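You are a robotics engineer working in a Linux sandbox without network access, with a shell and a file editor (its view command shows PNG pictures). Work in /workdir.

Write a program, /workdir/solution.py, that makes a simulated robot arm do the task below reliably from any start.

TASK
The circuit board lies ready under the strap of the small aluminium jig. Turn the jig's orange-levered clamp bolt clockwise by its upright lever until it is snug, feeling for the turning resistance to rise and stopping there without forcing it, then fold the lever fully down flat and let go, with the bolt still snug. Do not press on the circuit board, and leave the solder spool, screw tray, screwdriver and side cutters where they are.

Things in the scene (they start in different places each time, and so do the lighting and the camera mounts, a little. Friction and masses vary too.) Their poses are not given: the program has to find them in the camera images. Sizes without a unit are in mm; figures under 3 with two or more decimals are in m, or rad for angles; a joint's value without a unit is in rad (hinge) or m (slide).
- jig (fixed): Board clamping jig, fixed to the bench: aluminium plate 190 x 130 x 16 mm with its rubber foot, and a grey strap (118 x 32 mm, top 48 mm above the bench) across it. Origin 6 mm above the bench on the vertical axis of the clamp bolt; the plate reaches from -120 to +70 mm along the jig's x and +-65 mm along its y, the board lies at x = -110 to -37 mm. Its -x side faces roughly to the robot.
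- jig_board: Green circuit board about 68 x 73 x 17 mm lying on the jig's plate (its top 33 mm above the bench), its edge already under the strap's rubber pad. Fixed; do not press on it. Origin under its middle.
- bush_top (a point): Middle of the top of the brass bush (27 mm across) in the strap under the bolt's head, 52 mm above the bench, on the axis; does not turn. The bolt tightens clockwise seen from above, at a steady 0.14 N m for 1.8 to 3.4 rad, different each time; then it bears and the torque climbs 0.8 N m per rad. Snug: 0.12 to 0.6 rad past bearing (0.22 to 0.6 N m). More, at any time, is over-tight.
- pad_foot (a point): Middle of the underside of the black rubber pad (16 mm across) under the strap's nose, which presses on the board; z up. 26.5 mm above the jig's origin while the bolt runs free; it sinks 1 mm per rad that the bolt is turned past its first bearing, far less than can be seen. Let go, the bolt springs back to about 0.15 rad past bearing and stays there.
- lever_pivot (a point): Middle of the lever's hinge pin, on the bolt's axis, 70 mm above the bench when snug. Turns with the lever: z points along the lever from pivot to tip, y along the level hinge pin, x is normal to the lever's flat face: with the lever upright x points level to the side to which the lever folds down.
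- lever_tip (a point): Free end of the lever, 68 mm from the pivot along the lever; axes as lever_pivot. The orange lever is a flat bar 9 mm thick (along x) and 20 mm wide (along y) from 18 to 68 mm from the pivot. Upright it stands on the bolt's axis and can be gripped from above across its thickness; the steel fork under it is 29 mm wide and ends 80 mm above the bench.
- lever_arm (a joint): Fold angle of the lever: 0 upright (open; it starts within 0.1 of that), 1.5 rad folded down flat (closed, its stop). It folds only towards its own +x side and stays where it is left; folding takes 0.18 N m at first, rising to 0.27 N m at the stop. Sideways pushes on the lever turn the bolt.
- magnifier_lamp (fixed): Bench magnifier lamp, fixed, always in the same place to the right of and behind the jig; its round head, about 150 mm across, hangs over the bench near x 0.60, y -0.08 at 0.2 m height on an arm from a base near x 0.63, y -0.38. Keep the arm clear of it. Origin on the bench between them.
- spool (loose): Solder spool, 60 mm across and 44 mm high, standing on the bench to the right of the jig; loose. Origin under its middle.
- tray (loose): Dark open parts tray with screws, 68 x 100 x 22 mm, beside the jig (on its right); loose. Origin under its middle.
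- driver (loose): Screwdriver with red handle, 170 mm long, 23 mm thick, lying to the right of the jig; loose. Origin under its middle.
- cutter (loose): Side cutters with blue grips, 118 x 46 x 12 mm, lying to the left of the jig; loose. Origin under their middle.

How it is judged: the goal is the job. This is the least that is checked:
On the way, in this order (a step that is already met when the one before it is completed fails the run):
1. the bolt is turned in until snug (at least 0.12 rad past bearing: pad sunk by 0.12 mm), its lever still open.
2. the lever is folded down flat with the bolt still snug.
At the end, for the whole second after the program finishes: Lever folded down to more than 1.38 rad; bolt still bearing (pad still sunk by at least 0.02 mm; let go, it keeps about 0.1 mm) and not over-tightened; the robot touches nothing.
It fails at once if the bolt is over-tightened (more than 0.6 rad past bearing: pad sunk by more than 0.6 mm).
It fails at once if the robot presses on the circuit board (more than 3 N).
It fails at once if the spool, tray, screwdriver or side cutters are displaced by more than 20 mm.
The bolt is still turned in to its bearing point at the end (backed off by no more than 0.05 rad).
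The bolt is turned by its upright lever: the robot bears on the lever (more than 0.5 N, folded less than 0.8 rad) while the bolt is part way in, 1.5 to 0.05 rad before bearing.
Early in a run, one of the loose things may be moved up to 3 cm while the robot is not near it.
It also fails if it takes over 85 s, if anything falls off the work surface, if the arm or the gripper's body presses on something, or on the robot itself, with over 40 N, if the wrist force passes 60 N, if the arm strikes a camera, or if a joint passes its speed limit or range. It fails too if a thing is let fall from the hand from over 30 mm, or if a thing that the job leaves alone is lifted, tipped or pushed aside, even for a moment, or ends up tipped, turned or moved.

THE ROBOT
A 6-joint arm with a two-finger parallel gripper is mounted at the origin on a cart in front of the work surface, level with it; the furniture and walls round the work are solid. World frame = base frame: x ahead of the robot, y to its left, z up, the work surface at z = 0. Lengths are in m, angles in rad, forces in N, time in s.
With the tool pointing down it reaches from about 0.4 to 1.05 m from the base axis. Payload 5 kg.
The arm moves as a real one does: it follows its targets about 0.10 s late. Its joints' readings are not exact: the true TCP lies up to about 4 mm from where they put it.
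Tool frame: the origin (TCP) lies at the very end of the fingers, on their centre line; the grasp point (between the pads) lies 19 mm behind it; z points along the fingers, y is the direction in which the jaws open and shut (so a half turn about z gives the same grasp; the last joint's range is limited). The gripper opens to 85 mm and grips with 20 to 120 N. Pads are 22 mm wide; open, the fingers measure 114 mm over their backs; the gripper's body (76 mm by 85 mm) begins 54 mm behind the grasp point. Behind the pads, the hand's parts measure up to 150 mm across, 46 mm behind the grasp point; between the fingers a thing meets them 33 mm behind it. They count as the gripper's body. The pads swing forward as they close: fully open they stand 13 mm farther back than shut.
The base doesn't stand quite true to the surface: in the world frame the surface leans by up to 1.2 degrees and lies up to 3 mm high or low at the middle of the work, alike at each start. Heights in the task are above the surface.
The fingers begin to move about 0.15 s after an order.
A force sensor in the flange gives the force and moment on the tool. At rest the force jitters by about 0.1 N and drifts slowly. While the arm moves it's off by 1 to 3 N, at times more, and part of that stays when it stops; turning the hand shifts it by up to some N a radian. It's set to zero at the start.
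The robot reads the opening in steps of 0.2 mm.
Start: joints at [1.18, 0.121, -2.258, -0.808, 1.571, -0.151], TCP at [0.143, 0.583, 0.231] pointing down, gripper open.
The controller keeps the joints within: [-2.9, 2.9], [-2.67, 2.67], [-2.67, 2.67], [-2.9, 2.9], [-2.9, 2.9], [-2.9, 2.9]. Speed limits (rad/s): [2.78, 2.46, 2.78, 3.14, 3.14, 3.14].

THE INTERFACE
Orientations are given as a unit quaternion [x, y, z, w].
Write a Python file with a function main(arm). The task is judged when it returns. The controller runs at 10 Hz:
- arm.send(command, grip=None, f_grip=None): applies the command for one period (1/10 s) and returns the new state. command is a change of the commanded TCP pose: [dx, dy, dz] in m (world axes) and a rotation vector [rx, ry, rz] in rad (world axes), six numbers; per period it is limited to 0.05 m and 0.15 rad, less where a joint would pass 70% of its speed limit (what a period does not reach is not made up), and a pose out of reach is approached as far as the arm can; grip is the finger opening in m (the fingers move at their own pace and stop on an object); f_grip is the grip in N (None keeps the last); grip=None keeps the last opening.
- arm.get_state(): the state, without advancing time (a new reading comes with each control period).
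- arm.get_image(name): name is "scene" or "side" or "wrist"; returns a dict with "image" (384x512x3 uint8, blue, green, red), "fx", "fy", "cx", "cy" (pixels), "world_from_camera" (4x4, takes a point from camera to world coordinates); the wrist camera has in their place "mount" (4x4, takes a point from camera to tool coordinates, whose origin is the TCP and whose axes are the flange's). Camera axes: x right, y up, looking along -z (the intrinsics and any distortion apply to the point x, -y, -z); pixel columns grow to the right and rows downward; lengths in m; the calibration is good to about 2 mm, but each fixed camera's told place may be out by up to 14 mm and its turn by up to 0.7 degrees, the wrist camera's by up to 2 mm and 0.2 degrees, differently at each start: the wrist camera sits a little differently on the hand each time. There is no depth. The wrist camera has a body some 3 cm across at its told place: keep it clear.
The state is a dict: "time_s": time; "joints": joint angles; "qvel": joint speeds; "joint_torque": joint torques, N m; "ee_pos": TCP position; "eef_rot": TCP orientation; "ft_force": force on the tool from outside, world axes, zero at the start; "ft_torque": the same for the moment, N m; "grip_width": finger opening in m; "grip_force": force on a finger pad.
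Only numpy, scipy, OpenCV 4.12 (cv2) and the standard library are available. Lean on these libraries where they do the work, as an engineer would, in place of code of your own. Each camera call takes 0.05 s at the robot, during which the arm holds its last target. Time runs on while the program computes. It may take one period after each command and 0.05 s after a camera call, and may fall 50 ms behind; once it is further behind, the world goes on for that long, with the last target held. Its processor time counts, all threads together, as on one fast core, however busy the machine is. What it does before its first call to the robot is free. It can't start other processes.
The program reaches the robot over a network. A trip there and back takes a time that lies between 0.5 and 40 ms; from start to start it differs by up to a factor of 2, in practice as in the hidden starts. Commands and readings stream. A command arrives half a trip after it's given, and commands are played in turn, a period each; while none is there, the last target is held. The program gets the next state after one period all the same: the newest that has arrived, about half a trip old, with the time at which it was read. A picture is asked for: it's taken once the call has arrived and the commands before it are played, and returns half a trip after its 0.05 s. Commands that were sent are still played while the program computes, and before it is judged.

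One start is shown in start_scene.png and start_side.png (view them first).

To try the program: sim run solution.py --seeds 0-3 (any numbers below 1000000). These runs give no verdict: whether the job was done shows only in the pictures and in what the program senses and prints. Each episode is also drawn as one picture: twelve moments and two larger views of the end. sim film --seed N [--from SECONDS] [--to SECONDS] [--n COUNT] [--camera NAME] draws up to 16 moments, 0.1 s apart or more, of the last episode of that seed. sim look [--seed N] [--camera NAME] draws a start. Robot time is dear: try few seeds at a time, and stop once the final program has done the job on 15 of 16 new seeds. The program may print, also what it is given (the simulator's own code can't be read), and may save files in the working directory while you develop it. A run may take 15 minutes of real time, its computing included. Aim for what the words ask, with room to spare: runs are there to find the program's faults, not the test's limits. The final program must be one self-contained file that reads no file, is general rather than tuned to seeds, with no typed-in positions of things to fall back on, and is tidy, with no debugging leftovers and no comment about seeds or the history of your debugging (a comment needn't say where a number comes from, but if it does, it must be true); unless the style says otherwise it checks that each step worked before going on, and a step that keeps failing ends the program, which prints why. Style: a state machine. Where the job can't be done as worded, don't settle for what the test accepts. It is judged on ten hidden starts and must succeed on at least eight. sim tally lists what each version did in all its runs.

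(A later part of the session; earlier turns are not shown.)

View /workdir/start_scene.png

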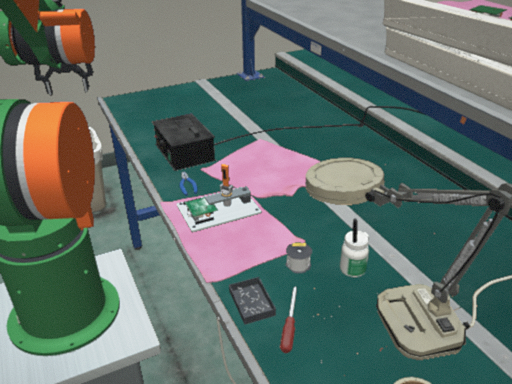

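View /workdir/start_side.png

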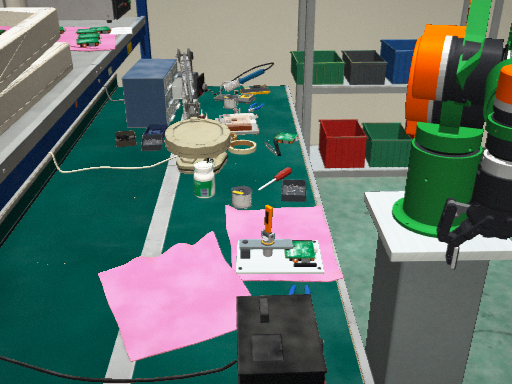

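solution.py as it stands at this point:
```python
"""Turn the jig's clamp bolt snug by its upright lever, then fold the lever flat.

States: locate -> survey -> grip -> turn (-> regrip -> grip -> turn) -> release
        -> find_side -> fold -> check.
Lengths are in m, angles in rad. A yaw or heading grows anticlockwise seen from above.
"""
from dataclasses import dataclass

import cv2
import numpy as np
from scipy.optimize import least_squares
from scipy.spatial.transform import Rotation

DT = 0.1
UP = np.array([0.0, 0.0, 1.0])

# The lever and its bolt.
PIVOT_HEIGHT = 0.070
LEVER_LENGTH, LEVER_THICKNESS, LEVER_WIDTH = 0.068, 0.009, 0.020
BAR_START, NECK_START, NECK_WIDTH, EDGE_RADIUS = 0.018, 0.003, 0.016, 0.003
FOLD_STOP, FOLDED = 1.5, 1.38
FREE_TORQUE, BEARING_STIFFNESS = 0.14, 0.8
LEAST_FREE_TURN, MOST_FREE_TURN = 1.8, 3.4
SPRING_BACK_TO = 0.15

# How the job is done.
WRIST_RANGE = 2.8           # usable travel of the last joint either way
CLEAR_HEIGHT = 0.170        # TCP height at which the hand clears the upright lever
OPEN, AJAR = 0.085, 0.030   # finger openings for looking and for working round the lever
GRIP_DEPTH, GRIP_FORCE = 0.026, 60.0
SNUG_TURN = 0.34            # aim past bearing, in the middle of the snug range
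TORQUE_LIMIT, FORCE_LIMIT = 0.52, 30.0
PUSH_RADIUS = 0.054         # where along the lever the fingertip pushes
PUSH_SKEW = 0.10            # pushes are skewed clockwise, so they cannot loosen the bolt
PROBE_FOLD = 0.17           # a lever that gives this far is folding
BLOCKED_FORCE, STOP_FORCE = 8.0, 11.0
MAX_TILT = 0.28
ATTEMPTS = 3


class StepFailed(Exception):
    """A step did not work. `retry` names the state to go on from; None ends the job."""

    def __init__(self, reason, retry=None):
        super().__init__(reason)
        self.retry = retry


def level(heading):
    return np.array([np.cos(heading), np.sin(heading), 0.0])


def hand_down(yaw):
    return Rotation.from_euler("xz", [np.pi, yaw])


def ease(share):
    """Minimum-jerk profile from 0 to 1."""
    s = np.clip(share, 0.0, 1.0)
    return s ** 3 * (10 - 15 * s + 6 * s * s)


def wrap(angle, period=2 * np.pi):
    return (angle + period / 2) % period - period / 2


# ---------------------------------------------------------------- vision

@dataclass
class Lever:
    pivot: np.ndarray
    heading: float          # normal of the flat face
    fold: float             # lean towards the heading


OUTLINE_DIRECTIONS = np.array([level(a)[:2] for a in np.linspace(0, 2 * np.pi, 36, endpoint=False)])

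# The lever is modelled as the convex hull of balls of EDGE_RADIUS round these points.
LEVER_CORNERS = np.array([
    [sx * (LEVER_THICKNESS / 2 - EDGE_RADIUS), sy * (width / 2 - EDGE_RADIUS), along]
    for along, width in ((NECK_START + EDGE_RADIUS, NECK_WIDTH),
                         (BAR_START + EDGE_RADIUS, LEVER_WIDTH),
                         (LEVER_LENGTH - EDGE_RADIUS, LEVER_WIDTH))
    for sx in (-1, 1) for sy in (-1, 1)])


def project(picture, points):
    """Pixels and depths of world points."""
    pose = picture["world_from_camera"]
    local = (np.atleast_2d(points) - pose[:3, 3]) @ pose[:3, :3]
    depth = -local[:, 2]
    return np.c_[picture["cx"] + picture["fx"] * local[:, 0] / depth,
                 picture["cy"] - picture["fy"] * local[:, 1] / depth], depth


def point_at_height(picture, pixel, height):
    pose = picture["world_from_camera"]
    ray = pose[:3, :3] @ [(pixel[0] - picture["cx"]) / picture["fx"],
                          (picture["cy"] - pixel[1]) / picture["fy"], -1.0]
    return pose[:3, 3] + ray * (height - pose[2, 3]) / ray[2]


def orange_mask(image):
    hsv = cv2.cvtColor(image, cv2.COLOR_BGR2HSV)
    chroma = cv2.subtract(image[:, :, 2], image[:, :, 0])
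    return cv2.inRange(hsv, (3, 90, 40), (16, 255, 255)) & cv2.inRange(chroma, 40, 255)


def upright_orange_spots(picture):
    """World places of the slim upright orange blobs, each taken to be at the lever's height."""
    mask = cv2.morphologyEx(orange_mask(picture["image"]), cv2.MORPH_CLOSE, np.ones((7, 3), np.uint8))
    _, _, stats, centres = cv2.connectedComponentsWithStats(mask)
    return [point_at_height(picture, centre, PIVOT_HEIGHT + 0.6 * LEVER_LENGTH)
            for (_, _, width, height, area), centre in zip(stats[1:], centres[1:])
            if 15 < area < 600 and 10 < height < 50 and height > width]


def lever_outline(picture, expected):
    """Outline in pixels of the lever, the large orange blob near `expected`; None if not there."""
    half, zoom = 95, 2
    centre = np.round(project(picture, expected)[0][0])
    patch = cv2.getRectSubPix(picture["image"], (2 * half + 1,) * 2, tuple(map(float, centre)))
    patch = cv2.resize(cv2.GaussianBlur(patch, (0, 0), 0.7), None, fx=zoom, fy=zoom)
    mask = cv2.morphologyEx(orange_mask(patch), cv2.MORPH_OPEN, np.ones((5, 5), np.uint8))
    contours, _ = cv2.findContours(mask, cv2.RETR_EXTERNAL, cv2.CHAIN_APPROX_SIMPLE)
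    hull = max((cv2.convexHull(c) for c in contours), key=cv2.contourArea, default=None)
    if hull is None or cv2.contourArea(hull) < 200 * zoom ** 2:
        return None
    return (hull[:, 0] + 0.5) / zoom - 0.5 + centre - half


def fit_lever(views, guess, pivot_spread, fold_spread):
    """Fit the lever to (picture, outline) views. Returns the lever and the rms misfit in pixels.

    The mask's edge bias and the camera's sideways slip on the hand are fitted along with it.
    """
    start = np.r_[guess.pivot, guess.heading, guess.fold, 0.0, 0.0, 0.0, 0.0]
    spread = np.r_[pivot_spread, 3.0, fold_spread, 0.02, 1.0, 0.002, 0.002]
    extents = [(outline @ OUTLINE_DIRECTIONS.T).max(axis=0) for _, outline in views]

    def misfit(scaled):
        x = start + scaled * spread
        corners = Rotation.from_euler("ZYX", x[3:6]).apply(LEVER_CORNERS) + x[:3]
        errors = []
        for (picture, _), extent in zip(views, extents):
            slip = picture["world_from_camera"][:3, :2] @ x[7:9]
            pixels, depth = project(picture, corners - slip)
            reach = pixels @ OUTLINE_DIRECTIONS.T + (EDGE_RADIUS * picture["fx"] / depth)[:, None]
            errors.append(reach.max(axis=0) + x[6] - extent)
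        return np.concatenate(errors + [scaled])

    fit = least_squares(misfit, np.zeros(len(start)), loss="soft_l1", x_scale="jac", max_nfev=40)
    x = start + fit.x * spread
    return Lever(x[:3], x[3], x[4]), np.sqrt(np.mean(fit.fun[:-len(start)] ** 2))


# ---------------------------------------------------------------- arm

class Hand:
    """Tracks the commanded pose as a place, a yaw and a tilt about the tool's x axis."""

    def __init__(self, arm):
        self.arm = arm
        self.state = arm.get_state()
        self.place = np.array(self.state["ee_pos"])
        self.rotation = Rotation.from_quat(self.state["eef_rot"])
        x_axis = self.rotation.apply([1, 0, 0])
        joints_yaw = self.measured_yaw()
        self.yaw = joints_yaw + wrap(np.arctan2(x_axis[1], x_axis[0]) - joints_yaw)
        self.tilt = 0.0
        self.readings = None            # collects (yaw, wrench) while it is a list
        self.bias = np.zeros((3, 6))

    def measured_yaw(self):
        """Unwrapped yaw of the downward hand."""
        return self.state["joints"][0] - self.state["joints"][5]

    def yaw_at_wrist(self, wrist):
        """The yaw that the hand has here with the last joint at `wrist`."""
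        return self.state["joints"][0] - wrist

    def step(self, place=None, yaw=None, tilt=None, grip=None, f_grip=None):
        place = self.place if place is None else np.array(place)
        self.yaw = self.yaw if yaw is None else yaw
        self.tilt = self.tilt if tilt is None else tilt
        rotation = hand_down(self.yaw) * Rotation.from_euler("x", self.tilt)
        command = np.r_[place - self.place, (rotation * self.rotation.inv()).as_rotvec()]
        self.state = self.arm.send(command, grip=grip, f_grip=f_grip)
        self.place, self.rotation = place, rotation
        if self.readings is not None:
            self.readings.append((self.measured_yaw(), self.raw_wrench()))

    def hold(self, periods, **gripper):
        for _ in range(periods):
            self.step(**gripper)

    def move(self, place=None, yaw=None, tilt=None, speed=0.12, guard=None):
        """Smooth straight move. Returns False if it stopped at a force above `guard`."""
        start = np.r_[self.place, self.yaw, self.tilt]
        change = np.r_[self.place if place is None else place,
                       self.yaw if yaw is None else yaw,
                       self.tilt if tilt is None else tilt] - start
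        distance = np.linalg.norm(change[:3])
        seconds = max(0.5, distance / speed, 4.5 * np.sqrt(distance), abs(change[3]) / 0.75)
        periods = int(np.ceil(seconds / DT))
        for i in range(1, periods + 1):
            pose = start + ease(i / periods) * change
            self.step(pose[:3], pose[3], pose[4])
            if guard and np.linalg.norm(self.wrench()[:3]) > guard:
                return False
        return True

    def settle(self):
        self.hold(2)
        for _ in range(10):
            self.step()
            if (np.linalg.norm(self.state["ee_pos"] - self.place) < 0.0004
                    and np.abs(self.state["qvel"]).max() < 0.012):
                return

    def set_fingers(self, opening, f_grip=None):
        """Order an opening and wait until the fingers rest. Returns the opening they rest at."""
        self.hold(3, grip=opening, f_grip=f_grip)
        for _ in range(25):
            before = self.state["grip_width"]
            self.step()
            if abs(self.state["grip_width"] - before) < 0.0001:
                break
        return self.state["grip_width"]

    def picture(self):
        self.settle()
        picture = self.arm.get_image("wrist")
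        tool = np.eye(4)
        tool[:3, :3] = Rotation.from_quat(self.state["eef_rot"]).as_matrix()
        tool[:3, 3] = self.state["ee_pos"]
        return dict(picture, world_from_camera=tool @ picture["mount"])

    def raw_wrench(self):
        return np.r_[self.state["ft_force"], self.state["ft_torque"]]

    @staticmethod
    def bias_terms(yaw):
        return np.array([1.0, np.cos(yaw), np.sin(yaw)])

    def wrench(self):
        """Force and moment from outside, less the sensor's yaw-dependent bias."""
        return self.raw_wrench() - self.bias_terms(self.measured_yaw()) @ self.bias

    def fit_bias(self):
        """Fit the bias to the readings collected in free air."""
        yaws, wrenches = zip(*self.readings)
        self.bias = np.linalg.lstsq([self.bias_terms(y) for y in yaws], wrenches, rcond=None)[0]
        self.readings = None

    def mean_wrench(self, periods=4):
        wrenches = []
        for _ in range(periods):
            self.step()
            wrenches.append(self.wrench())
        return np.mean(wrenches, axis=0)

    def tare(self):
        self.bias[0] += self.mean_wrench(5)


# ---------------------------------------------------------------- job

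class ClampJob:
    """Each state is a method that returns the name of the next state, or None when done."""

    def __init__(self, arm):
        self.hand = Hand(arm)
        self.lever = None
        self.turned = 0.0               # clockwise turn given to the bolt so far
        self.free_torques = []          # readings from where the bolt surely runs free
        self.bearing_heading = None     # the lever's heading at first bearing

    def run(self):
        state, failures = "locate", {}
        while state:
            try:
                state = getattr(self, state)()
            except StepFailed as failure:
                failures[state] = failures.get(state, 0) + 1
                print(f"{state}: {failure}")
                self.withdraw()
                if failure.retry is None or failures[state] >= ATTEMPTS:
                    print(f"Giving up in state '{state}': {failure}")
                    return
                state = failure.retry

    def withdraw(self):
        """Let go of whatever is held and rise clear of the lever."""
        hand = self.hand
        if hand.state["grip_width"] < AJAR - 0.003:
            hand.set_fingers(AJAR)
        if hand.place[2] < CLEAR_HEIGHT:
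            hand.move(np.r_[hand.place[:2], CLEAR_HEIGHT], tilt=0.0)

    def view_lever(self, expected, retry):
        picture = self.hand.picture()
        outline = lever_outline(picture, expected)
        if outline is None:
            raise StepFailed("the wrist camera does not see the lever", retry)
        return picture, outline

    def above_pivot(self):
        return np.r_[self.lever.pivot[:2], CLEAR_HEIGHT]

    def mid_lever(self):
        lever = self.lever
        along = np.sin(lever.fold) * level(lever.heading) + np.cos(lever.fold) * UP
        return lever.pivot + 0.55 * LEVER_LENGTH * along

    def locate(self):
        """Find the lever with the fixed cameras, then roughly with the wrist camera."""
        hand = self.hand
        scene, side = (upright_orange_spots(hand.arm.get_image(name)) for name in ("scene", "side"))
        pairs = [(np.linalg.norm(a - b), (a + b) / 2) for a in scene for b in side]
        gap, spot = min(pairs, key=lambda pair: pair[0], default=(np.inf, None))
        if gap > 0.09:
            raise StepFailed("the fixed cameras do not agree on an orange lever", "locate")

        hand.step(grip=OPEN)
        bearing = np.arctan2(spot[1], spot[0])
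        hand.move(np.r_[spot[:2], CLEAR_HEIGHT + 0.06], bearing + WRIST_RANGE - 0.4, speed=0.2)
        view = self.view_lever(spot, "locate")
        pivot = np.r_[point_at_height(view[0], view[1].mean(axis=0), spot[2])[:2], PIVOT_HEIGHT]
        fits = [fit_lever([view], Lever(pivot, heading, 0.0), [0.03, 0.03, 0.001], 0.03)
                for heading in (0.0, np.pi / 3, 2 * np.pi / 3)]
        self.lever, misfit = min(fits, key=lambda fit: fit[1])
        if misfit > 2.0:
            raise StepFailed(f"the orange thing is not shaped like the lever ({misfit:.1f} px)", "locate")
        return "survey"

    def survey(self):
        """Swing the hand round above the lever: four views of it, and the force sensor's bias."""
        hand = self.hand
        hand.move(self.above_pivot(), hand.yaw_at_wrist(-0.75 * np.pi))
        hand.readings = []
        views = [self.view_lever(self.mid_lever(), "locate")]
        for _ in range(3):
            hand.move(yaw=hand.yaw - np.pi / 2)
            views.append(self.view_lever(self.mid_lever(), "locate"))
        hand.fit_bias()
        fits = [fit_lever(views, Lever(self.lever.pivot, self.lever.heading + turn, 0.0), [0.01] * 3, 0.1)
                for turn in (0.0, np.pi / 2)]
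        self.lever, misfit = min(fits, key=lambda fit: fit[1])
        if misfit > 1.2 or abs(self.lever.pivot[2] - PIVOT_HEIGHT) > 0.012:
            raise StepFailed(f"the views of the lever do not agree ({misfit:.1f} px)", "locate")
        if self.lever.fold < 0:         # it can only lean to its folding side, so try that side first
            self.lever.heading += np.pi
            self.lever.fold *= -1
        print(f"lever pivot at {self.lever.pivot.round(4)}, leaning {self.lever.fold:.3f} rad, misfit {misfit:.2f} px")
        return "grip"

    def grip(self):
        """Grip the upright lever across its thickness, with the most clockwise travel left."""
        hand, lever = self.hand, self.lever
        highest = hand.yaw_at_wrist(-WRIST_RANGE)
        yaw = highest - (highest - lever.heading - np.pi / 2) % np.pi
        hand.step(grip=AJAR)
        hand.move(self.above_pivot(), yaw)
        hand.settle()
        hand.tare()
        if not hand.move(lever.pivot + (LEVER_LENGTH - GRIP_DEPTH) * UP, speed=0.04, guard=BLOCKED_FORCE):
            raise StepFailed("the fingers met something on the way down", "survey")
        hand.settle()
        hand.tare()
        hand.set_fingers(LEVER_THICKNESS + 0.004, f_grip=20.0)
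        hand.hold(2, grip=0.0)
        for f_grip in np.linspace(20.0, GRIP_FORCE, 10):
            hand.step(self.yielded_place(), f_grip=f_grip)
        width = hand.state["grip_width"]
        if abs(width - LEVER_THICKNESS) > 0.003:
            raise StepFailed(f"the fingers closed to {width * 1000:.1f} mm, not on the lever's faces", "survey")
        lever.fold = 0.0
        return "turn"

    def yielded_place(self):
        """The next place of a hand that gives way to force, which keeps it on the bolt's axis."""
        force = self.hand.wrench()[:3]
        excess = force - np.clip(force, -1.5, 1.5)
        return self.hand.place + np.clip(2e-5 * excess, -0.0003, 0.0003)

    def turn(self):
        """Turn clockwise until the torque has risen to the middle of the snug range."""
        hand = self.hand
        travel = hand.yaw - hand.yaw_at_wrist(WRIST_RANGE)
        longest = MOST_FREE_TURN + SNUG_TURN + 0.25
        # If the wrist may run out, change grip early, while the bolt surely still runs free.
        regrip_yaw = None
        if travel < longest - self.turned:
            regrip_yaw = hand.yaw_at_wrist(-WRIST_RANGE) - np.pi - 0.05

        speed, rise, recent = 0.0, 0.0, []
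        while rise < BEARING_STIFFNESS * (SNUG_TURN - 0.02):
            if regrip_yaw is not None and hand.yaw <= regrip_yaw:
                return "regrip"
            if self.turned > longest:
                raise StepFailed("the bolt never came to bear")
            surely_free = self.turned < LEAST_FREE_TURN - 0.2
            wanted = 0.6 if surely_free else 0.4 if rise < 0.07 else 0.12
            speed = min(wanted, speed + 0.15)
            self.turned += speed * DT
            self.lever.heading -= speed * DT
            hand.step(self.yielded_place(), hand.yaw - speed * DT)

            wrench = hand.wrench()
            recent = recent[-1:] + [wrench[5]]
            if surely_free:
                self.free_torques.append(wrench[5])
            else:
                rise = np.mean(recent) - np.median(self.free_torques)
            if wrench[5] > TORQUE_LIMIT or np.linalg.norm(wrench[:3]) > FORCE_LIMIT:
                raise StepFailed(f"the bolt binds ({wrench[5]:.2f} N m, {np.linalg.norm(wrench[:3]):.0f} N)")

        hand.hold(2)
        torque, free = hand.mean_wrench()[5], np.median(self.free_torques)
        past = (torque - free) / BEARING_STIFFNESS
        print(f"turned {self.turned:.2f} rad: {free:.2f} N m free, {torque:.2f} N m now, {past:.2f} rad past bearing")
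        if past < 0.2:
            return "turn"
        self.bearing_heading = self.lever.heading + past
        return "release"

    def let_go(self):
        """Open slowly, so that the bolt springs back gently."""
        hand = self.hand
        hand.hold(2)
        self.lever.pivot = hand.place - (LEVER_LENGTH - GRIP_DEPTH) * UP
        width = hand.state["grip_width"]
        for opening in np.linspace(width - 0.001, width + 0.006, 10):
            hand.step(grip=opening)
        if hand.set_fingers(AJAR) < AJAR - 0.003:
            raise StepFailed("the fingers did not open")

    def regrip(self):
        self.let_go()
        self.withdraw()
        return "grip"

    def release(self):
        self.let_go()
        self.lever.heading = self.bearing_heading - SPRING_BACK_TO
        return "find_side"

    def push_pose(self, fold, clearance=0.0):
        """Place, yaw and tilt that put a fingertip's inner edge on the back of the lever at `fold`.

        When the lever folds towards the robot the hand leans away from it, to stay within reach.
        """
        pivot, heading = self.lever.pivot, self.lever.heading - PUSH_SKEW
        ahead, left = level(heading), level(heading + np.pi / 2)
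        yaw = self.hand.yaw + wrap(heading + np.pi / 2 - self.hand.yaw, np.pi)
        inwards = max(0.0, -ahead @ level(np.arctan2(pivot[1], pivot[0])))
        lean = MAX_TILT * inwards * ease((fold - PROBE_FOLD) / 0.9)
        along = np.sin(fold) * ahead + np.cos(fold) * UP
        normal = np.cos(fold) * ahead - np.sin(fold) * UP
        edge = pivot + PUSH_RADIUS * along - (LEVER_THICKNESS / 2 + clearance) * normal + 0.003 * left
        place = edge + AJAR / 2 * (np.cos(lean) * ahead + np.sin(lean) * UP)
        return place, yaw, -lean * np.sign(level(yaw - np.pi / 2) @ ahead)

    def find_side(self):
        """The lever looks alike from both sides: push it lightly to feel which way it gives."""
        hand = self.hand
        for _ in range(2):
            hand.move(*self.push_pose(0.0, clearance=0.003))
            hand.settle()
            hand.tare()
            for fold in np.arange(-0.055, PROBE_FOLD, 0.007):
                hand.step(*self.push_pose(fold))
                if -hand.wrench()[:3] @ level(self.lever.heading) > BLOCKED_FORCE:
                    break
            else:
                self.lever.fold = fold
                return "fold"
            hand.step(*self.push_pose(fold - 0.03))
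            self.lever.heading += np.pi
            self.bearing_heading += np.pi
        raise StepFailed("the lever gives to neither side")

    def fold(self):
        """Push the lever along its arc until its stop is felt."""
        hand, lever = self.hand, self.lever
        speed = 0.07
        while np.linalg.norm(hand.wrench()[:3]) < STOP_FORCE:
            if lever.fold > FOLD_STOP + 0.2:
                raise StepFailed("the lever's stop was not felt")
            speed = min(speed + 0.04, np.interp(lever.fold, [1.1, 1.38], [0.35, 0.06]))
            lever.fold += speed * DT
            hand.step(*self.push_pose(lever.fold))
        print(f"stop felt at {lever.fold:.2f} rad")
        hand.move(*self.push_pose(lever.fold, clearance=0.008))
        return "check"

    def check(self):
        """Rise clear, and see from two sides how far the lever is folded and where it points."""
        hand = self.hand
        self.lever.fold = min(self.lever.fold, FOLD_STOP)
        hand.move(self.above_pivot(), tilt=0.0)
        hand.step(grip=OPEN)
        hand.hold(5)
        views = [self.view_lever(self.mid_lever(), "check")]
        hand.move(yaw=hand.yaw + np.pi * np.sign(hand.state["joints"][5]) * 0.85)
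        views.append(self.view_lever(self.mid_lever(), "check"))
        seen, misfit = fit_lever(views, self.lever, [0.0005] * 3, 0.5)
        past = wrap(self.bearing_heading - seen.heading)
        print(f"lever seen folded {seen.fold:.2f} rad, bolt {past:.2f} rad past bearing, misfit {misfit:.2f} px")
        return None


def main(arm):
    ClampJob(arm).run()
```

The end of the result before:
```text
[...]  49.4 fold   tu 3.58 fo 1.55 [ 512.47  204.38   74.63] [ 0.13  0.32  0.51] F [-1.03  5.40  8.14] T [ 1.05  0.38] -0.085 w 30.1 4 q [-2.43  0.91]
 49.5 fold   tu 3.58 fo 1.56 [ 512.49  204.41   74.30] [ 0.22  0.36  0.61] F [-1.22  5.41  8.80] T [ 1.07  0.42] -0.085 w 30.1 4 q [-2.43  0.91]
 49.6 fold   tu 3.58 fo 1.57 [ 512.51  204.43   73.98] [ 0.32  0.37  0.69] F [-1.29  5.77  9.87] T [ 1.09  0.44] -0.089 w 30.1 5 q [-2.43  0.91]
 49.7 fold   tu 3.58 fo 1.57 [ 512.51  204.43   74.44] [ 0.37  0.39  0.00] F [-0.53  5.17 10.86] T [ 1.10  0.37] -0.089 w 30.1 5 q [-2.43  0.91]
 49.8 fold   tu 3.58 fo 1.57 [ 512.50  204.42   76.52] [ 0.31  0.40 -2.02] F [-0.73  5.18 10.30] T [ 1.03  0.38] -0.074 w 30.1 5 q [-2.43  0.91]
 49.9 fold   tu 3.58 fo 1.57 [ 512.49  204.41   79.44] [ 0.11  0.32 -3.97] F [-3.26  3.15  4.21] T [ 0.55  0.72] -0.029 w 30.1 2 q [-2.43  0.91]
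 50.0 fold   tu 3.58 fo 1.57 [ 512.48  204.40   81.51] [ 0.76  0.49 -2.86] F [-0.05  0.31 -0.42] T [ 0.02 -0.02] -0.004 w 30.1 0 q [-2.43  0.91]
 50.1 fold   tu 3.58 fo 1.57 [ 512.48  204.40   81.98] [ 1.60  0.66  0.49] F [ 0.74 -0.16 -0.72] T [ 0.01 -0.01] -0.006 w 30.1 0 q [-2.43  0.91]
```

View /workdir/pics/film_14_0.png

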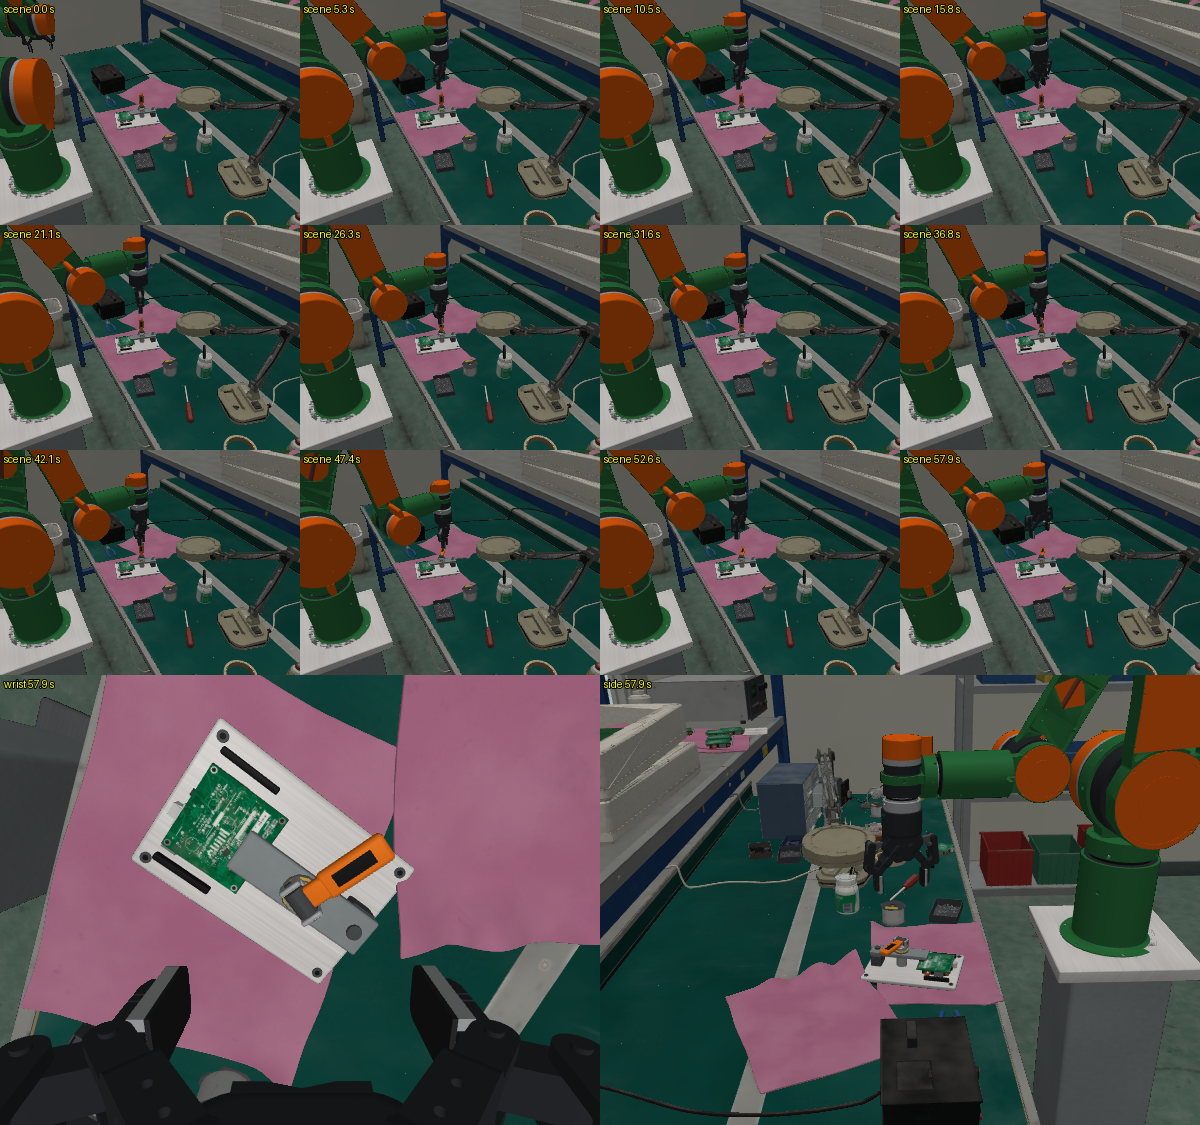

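```bash
cd /workdir; python3 - <<'E'
s=open('solution.py').read()
def rep(a,b):
    global s
    assert s.count(a)==1,a
    s=s.replace(a,b)
def between(a,b,new):
    global s
    i=s.index(a); j=s.index(b,i); s=s[:i]+new+s[j:]
rep("        -> find_side -> fold -> check.","        -> find_side -> fold -> check (-> approach -> fold -> check).")
rep("FOLD_STOP, FOLDED = 1.5, 1.38","FOLD_STOP, FOLDED = 1.5, 1.43")
rep("SPRING_BACK_TO = 0.15","SNUG_RANGE, SPRING_BACK_TO = (0.12, 0.6), 0.15      # past bearing")
rep("BLOCKED_FORCE, STOP_FORCE = 8.0, 11.0\nMAX_TILT = 0.28","BLOCKED_FORCE, STOP_FORCE = 7.5, 10.0\nMAX_TILT = 0.30")
rep('''def wrap(''','''def cruise(share):
    """Profile from 0 to 1 at a steady speed, with a ramp at each end."""
    ramp = 0.2
    return (min(share, ramp) ** 2 / (2 * ramp) + max(share - ramp, 0.0)
            - max(share - 1 + ramp, 0.0) ** 2 / (2 * ramp)) / (1 - ramp)


def wrap(''')
between("        seconds = max(0.5","            if guard and",'''        seconds = max(0.6, distance / speed, 4.5 * np.sqrt(distance),
                      abs(change[3]) / 1.1, 3.0 * np.sqrt(abs(change[4])))
        periods = int(np.ceil(seconds / DT))
        for i in range(1, periods + 1):
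            pose = start + ease(i / periods) * change
            self.step(pose[:3], start[3] + cruise(i / periods) * change[3], pose[4])
''')
between("    def settle(self)","    def set_fingers",'''    def settle(self):
        """Wait until the arm rests. If it fell short of its target, go on from where it is."""
        trail = []
        while len(trail) < 3 or (np.ptp(trail[-3:], axis=0).max() > 0.0002 and len(trail) < 15):
            self.step()
            trail.append(self.state["ee_pos"])
        if np.linalg.norm(trail[-1] - self.place) > 0.004:
            self.place = np.array(trail[-1])

''')
rep('''        if hand.place[2] < CLEAR_HEIGHT:
            hand.move(np.r_[hand.place[:2], CLEAR_HEIGHT], tilt=0.0)''','''        if hand.place[2] < CLEAR_HEIGHT - 0.005:
            hand.move(self.above_pivot(), tilt=0.0)''')
rep("bearing + WRIST_RANGE - 0.4, speed=0.2)","bearing - 0.75 * np.pi, speed=0.18)")
rep("hand.move(self.above_pivot(), hand.yaw_at_wrist(-0.75 * np.pi))","hand.step(grip=OPEN)\n        hand.move(self.above_pivot(), hand.yaw_at_wrist(0.75 * np.pi))")
rep("hand.move(yaw=hand.yaw - np.pi / 2)","hand.move(yaw=hand.yaw + np.pi / 2)")
rep('''        hand.settle()
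        hand.tare()
        if not hand.move(''','''        hand.tare()
        if not hand.move(''')
rep('''        hand.settle()
        hand.tare()
        hand.set_fingers(L''','''        hand.tare()
        hand.set_fingers(L''')
rep('''        self.bias[0] += self.mean_wrench(5)''','''        self.settle()
        self.bias[0] += self.mean_wrench()''')
rep("speed, rise, recent = 0.0, 0.0, []","speed, rise, recent, knee = 0.0, 0.0, [], []")
rep('''            if wrench[5] > TORQUE_LIMIT''','''            # The grip twists under load, so the start of the rise tells the bearing point best.
            heading = self.lever.heading + hand.measured_yaw() - hand.yaw
            knee = knee + [heading + rise / BEARING_STIFFNESS] if rise > 0.05 else []
            if wrench[5] > TORQUE_LIMIT''')
rep('''N)")

        hand.hold(2)''','''N)",
                                 "survey")

        hand.hold(2)''')
rep('''            return "turn"
        self.bearing_heading = self.lever.heading + past''','''            raise StepFailed("the turning resistance did not last", "survey")
        self.bearing_heading = np.median(knee[:5])''')
rep('''        hand.hold(2)
        self.lever.pivot = hand.place - (LEVER_LENGTH - GRIP_DEPTH) * UP
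''','''        hand.hold(2)
''')
rep('''        inwards = max(0.0, -ahead @ level(np.arctan2(pivot[1], pivot[0])))
        lean = MAX_TILT * inwards * ease((fold - PROBE_FOLD) / 0.9)
''','''        inwards = -ahead @ level(np.arctan2(pivot[1], pivot[0]))
        lean = MAX_TILT * np.clip(3 * inwards, 0.0, 1.0)
''')
rep('''clearance=0.003))
            hand.settle()
''','''clearance=0.003))
''')
rep("np.arange(-0.055, PROBE_FOLD, 0.007)","np.arange(-0.055, PROBE_FOLD, 0.009)")
between("    def fold(self)","def main",'''    def fold(self):
        """Push the lever along its arc until its stop is felt, then lift the finger off it."""
        hand, lever = self.hand, self.lever
        speed = 0.09
        while lever.fold < FOLD_STOP + 0.2:
            speed = min(speed + 0.04, np.interp(lever.fold, [1.25, 1.45], [0.35, 0.08]))
            lever.fold += speed * DT
            hand.step(*self.push_pose(lever.fold))
            force = hand.wrench()[:3]
            normal = np.cos(lever.fold) * level(lever.heading) - np.sin(lever.fold) * UP
            if -force @ normal > STOP_FORCE or np.linalg.norm(force) > FORCE_LIMIT:
                print(f"stop felt at {lever.fold:.2f} rad")
                break
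        lever.fold = min(lever.fold, FOLD_STOP)
        hand.move(*self.push_pose(lever.fold, clearance=0.010))
        return "check"

    def check(self):
        """Rise clear, and see from two sides how far the lever is folded and where it points."""
        hand = self.hand
        self.withdraw()
        hand.set_fingers(OPEN)
        views = [self.view_lever(self.mid_lever(), "check")]
        hand.move(yaw=hand.yaw + 0.85 * np.pi * np.sign(hand.state["joints"][5]))
        views.append(self.view_lever(self.mid_lever(), "check"))
        fits = [fit_lever(views, Lever(self.lever.pivot, self.lever.heading, fold), [0.0005] * 3, 0.5)
                for fold in (FOLD_STOP / 2, FOLD_STOP)]
        seen, misfit = min(fits, key=lambda fit: fit[1])
        if misfit > 2.0:
            raise StepFailed(f"the views of the folded lever do not agree ({misfit:.1f} px)", "check")
        past = wrap(self.bearing_heading - seen.heading)
        print(f"lever seen folded {seen.fold:.2f} rad, bolt {past:.2f} rad past bearing")
        if seen.fold < FOLDED:
            self.lever.fold = seen.fold
            raise StepFailed("the lever is not down flat", "approach")
        if not SNUG_RANGE[0] <= past <= SNUG_RANGE[1]:
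            raise StepFailed("the lever is flat, but the bolt does not look snug")
        print("Done: the bolt is snug and the lever is flat.")
        return None

    def approach(self):
        """Bring the fingertip back behind a partly folded lever."""
        hand = self.hand
        self.lever.fold -= 0.12
        place, yaw, tilt = self.push_pose(self.lever.fold)
        if abs(yaw - hand.yaw_at_wrist(0.0)) > WRIST_RANGE - 0.3:
            hand.move(yaw=yaw - np.pi * np.sign(yaw - hand.yaw_at_wrist(0.0)))
            place, yaw, tilt = self.push_pose(self.lever.fold)
        hand.step(grip=AJAR)
        hand.move(place + 0.03 * UP, yaw, tilt)
        hand.tare()
        if not hand.move(place, speed=0.02, guard=BLOCKED_FORCE):
            raise StepFailed("the fingers met something on the way down", "check")
        return "fold"


''')
open('solution.py','w').write(s)
E
cat solution.py wrap.txt > dev.py; sim run dev.py --seeds 1-4
cat > summ.py <<'E'
import pickle,glob,sys,numpy as np
for f in sorted(glob.glob('d/r_*'))[-int(sys.argv[1]):]:
    L=pickle.load(open(f,'rb'))['log']
    W=np.array([np.r_[l['ft_force'],l['ft_torque']]-np.array([1,np.cos(l['joints'][0]-l['joints'][5]),np.sin(l['joints'][0]-l['joints'][5])])@l['bias'] for l in L]); T=np.array([l['tag'] for l in L]); Q=np.array([l['joints'] for l in L])
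    o=''
    for t in('grip','turn','find_side','fold'):
        if (T==t).any(): o+=' %s F%.0f'%(t,np.linalg.norm(W[T==t,:3],axis=1).max())
    h=L[-1]['heading']; fo=np.flatnonzero(T=='fold'); lat=[W[i,:3]@[-np.sin(h),np.cos(h),0] for i in fo[:-6]] or [0]
    print(f[-9:-4],'t %.0f'%L[-1]['time_s'],'head %.2f'%((h+np.pi)%(2*np.pi)-np.pi),'r %.3f'%np.hypot(*L[-1]['pivot'][:2]),'q3 %.2f q6 %.2f %.2f'%(Q[:,2].min(),Q[:,5].min(),Q[:,5].max()),'Tmax %.2f'%W[T=='turn',5].max(),o,'lat %.1f..%.1f'%(min(lat),max(lat)),'regrip' if 'regrip' in T else '','side %.1fs'%((T=='find_side').sum()/10))
E
python3 summ.py 4
```

```text
seed 1: ran (56.88 s)
  peaks (forces smoothed over 0.04 s; joint_speed as a share of its limit): {'wrist_N': 12.5, 'joint_speed': 0.43}
  printed:
    lever pivot at [0.4639 0.2181 0.0675], leaning 0.039 rad, misfit 0.20 px
    turned 3.36 rad: 0.15 N m free, 0.41 N m now, 0.33 rad past bearing
    stop felt at 1.55 rad
    lever seen folded 1.54 rad, bolt 0.11 rad past bearing
    check: the lever is flat, but the bolt does not look snug
    Giving up in state 'check': the lever is flat, but the bolt does not look snug
    /workdir/d/r_1799217627309.pkl
seed 2: ran (55.18 s)
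  peaks (forces smoothed over 0.04 s; joint_speed as a share of its limit): {'wrist_N': 12.95, 'joint_speed': 0.43}
  printed:
    lever pivot at [0.4505 0.1533 0.0694], leaning 0.074 rad, misfit 0.34 px
    turned 2.96 rad: 0.15 N m free, 0.42 N m now, 0.33 rad past bearing
    stop felt at 1.57 rad
    lever seen folded 1.55 rad, bolt 0.12 rad past bearing
    check: the lever is flat, but the bolt does not look snug
    Giving up in state 'check': the lever is flat, but the bolt does not look snug
    /workdir/d/r_1799217620881.pkl
seed 3: ran (54.68 s)
  peaks (forces smoothed over 0.04 s; joint_speed as a share of its limit): {'wrist_N': 14.54, 'joint_speed': 0.43}
  printed:
    lever pivot at [0.4849 0.1817 0.0684], leaning 0.077 rad, misfit 0.20 px
    turned 2.57 rad: 0.15 N m free, 0.41 N m now, 0.33 rad past bearing
    stop felt at 1.57 rad
    lever seen folded 1.54 rad, bolt 0.11 rad past bearing
    check: the lever is flat, but the bolt does not look snug
    Giving up in state 'check': the lever is flat, but the bolt does not look snug
    /workdir/d/r_1799217620324.pkl
seed 4: ran (42.07 s)
  peaks (forces smoothed over 0.04 s; joint_speed as a share of its limit): {'wrist_N': 11.55, 'joint_speed': 0.42}
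  printed:
    lever pivot at [0.4878 0.1743 0.0671], leaning 0.082 rad, misfit 0.38 px
    turned 2.29 rad: 0.15 N m free, 0.43 N m now, 0.35 rad past bearing
    stop felt at 1.52 rad
    lever seen folded 1.51 rad, bolt 0.10 rad past bearing
    check: the lever is flat, but the bolt does not look snug
    Giving up in state 'check': the lever is flat, but the bolt does not look snug
    /workdir/d/r_1799217593254.pkl
seed 1 drawn, picture: /workdir/pics/film_18_1.png
seed 2 drawn, picture: /workdir/pics/film_18_2.png
seed 3 drawn, picture: /workdir/pics/film_18_3.png
seed 4 drawn, picture: /workdir/pics/film_18_4.png
4 run
93254 t 41 head -1.01 r 0.518 q3 -2.53 q6 -2.49 2.37 Tmax 0.44  grip F7 turn F12 find_side F5 fold F12 lat 2.1..5.3  side 4.2s
20324 t 53 head 0.27 r 0.518 q3 -2.55 q6 -2.74 2.38 Tmax 0.43  grip F7 turn F13 find_side F5 fold F14 lat 2.9..5.4 regrip side 4.1s
20881 t 54 head 0.09 r 0.476 q3 -2.63 q6 -2.69 2.30 Tmax 0.43  grip F6 turn F8 find_side F5 fold F13 lat 2.9..5.7 regrip side 4.1s
27309 t 56 head -0.57 r 0.513 q3 -2.54 q6 -2.71 2.36 Tmax 0.42  grip F7 turn F12 find_side F5 fold F12 lat 1.7..5.3 regrip side 4.2s
```

```bash
cd /workdir; cat > a6.py <<'E'
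from solution import *
import pickle,glob
np.set_printoptions(precision=3,suppress=True,linewidth=200)
for f in sorted(glob.glob('d/r_*'))[-4:]:
    D=pickle.load(open(f,'rb')); A=D['log']; L=[l for l in A if l['tag']=='turn']
    y=np.array([l['joints'][0]-l['joints'][5] for l in L]); T=np.array([l['ft_torque'][2]-(Hand.bias_terms(a)@l['bias'])[5] for l,a in zip(L,y)])
    hd=np.array([l['heading']-l['yaw'] for l in L])+y; bh=[l['bh'] for l in A if l['bh'] is not None][0]
    x=bh-hd; k=x>-.15
    print(f,'free just before',T[(x>-.6)&(x<-.1)].mean().round(3),'early',np.median(T[:25]).round(3));print(x[k][:24]);print(T[k][:24])
    i=[n for n,l in enumerate(A) if l['tag']=='turn'][0]; print(' start',np.array([[l['joints'][5]-A[i-1]['joints'][5],l['ft_torque'][2]-(Hand.bias_terms(l['joints'][0]-l['joints'][5])@l['bias'])[5]] for l in A[i-1:i+4]]).tolist().__repr__()[:0],np.array([[l['joints'][5]-A[i-1]['joints'][5],l['ft_torque'][2]-(Hand.bias_terms(l['joints'][0]-l['joints'][5])@l['bias'])[5]] for l in A[i-1:i+4]]).ravel())
    V=[]
    for n,im,s in D['ims'][-2:]:
        M=np.eye(4);M[:3,:3]=Rotation.from_quat(s['eef_rot']).as_matrix();M[:3,3]=s['ee_pos'];p=dict(im,world_from_camera=M@im['mount'])
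        V.append((p,lever_outline(p,s['pivot']+.037*level(s['heading']))))
    for v in (V[:1],V[1:],V):
        for sp in (.0005,.003):
            l,m=fit_lever(v,Lever(s['pivot'],s['heading'],1.5),[sp]*3,.5 if len(v)>1 else .01); print('  past %.3f fold %.2f m %.2f'%(wrap(bh-l.heading),l.fold,m),(l.pivot-s['pivot'])*1e3,end='')
        print()
E
python3 a6.py
```

```text
d/r_1799217593254.pkl free just before 0.148 early 0.148
[-0.129 -0.089 -0.049 -0.009  0.031  0.071  0.105  0.121  0.134  0.146  0.158  0.17   0.182  0.194  0.206  0.218  0.23   0.243  0.255  0.267  0.279  0.291  0.303  0.315]
[0.146 0.149 0.144 0.16  0.203 0.232 0.243 0.241 0.243 0.28  0.277 0.291 0.306 0.315 0.311 0.347 0.343 0.359 0.35  0.374 0.384 0.391 0.396 0.383]
 start  [ 0.    -0.034  0.001  0.028  0.019  0.155  0.05   0.154  0.096  0.142]
  past 0.100 fold 1.50 m 0.52 [-0.084 -0.054 -0.106]  past 0.099 fold 1.50 m 0.42 [-1.494 -1.388 -3.887]
  past 0.097 fold 1.50 m 0.43 [ 0.116  0.023 -0.096]  past 0.098 fold 1.50 m 0.34 [ 2.242  0.344 -3.299]
  past 0.098 fold 1.51 m 0.52 [ 0.495 -0.846 -0.106]  past 0.098 fold 1.51 m 0.42 [ 0.923 -1.45  -4.857]
d/r_1799217620324.pkl free just before 0.145 early 0.152
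[-0.121 -0.081 -0.041 -0.001  0.039  0.079  0.119  0.153  0.168  0.181  0.194  0.205  0.218  0.23   0.242  0.253  0.265  0.277  0.29   0.302  0.314  0.326  0.338  0.347]
[0.143 0.137 0.148 0.199 0.185 0.227 0.272 0.269 0.286 0.302 0.315 0.317 0.316 0.335 0.337 0.353 0.361 0.364 0.384 0.385 0.4   0.404 0.408 0.417]
 start  [0.    0.116 0.003 0.122 0.02  0.145 0.051 0.132 0.097 0.126]
  past 0.101 fold 1.50 m 0.48 [ 0.037 -0.115 -0.103]  past 0.100 fold 1.50 m 0.37 [ 1.023 -2.272 -3.626]
  past 0.112 fold 1.50 m 0.49 [-0.005  0.128 -0.092]  past 0.113 fold 1.50 m 0.40 [-0.029  2.523 -3.342]
  past 0.106 fold 1.54 m 0.43 [ 1.095  0.233 -0.095]  past 0.107 fold 1.54 m 0.33 [ 1.663  0.45  -4.097]
d/r_1799217620881.pkl free just before 0.155 early 0.153
[-0.137 -0.097 -0.057 -0.017  0.023  0.063  0.103  0.137  0.153  0.166  0.178  0.19   0.202  0.214  0.226  0.238  0.25   0.262  0.274  0.286  0.298  0.31   0.322  0.334]
[0.167 0.157 0.135 0.147 0.19  0.222 0.245 0.26  0.279 0.284 0.293 0.292 0.298 0.311 0.329 0.35  0.34  0.362 0.381 0.371 0.393 0.394 0.404 0.416]
 start  [0.    0.127 0.003 0.141 0.02  0.14  0.051 0.144 0.097 0.156]
  past 0.107 fold 1.50 m 0.53 [ 0.047 -0.151 -0.12 ]  past 0.106 fold 1.50 m 0.37 [ 1.13  -3.889 -4.408]
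  past 0.122 fold 1.50 m 0.54 [-0.014  0.144 -0.104]  past 0.124 fold 1.50 m 0.43 [-0.236  3.201 -3.826]
  past 0.116 fold 1.55 m 0.48 [ 1.2   -0.083 -0.133]  past 0.115 fold 1.54 m 0.34 [ 1.95  -0.033 -5.224]
d/r_1799217627309.pkl free just before 0.145 early 0.155
[-0.132 -0.092 -0.052 -0.012  0.028  0.068  0.108  0.142  0.157  0.17   0.183  0.195  0.207  0.219  0.231  0.243  0.255  0.267  0.279  0.291  0.303  0.315  0.327  0.339]
[0.153 0.135 0.152 0.158 0.194 0.221 0.263 0.271 0.272 0.273 0.289 0.284 0.299 0.309 0.33  0.327 0.35  0.35  0.357 0.369 0.375 0.395 0.394 0.404]
 start  [ 0.    -0.103  0.003 -0.049  0.019  0.157  0.05   0.156  0.096  0.165]
  past 0.108 fold 1.50 m 0.75 [-0.117 -0.075 -0.093]  past 0.107 fold 1.50 m 0.68 [-1.863 -2.048 -2.994]
  past 0.115 fold 1.50 m 0.57 [ 0.129  0.098 -0.066]  past 0.118 fold 1.50 m 0.51 [ 3.109  1.981 -2.396]
  past 0.113 fold 1.54 m 0.64 [ 1.193 -0.609 -0.054]  past 0.112 fold 1.54 m 0.58 [ 1.642 -0.903 -3.3  ]
```

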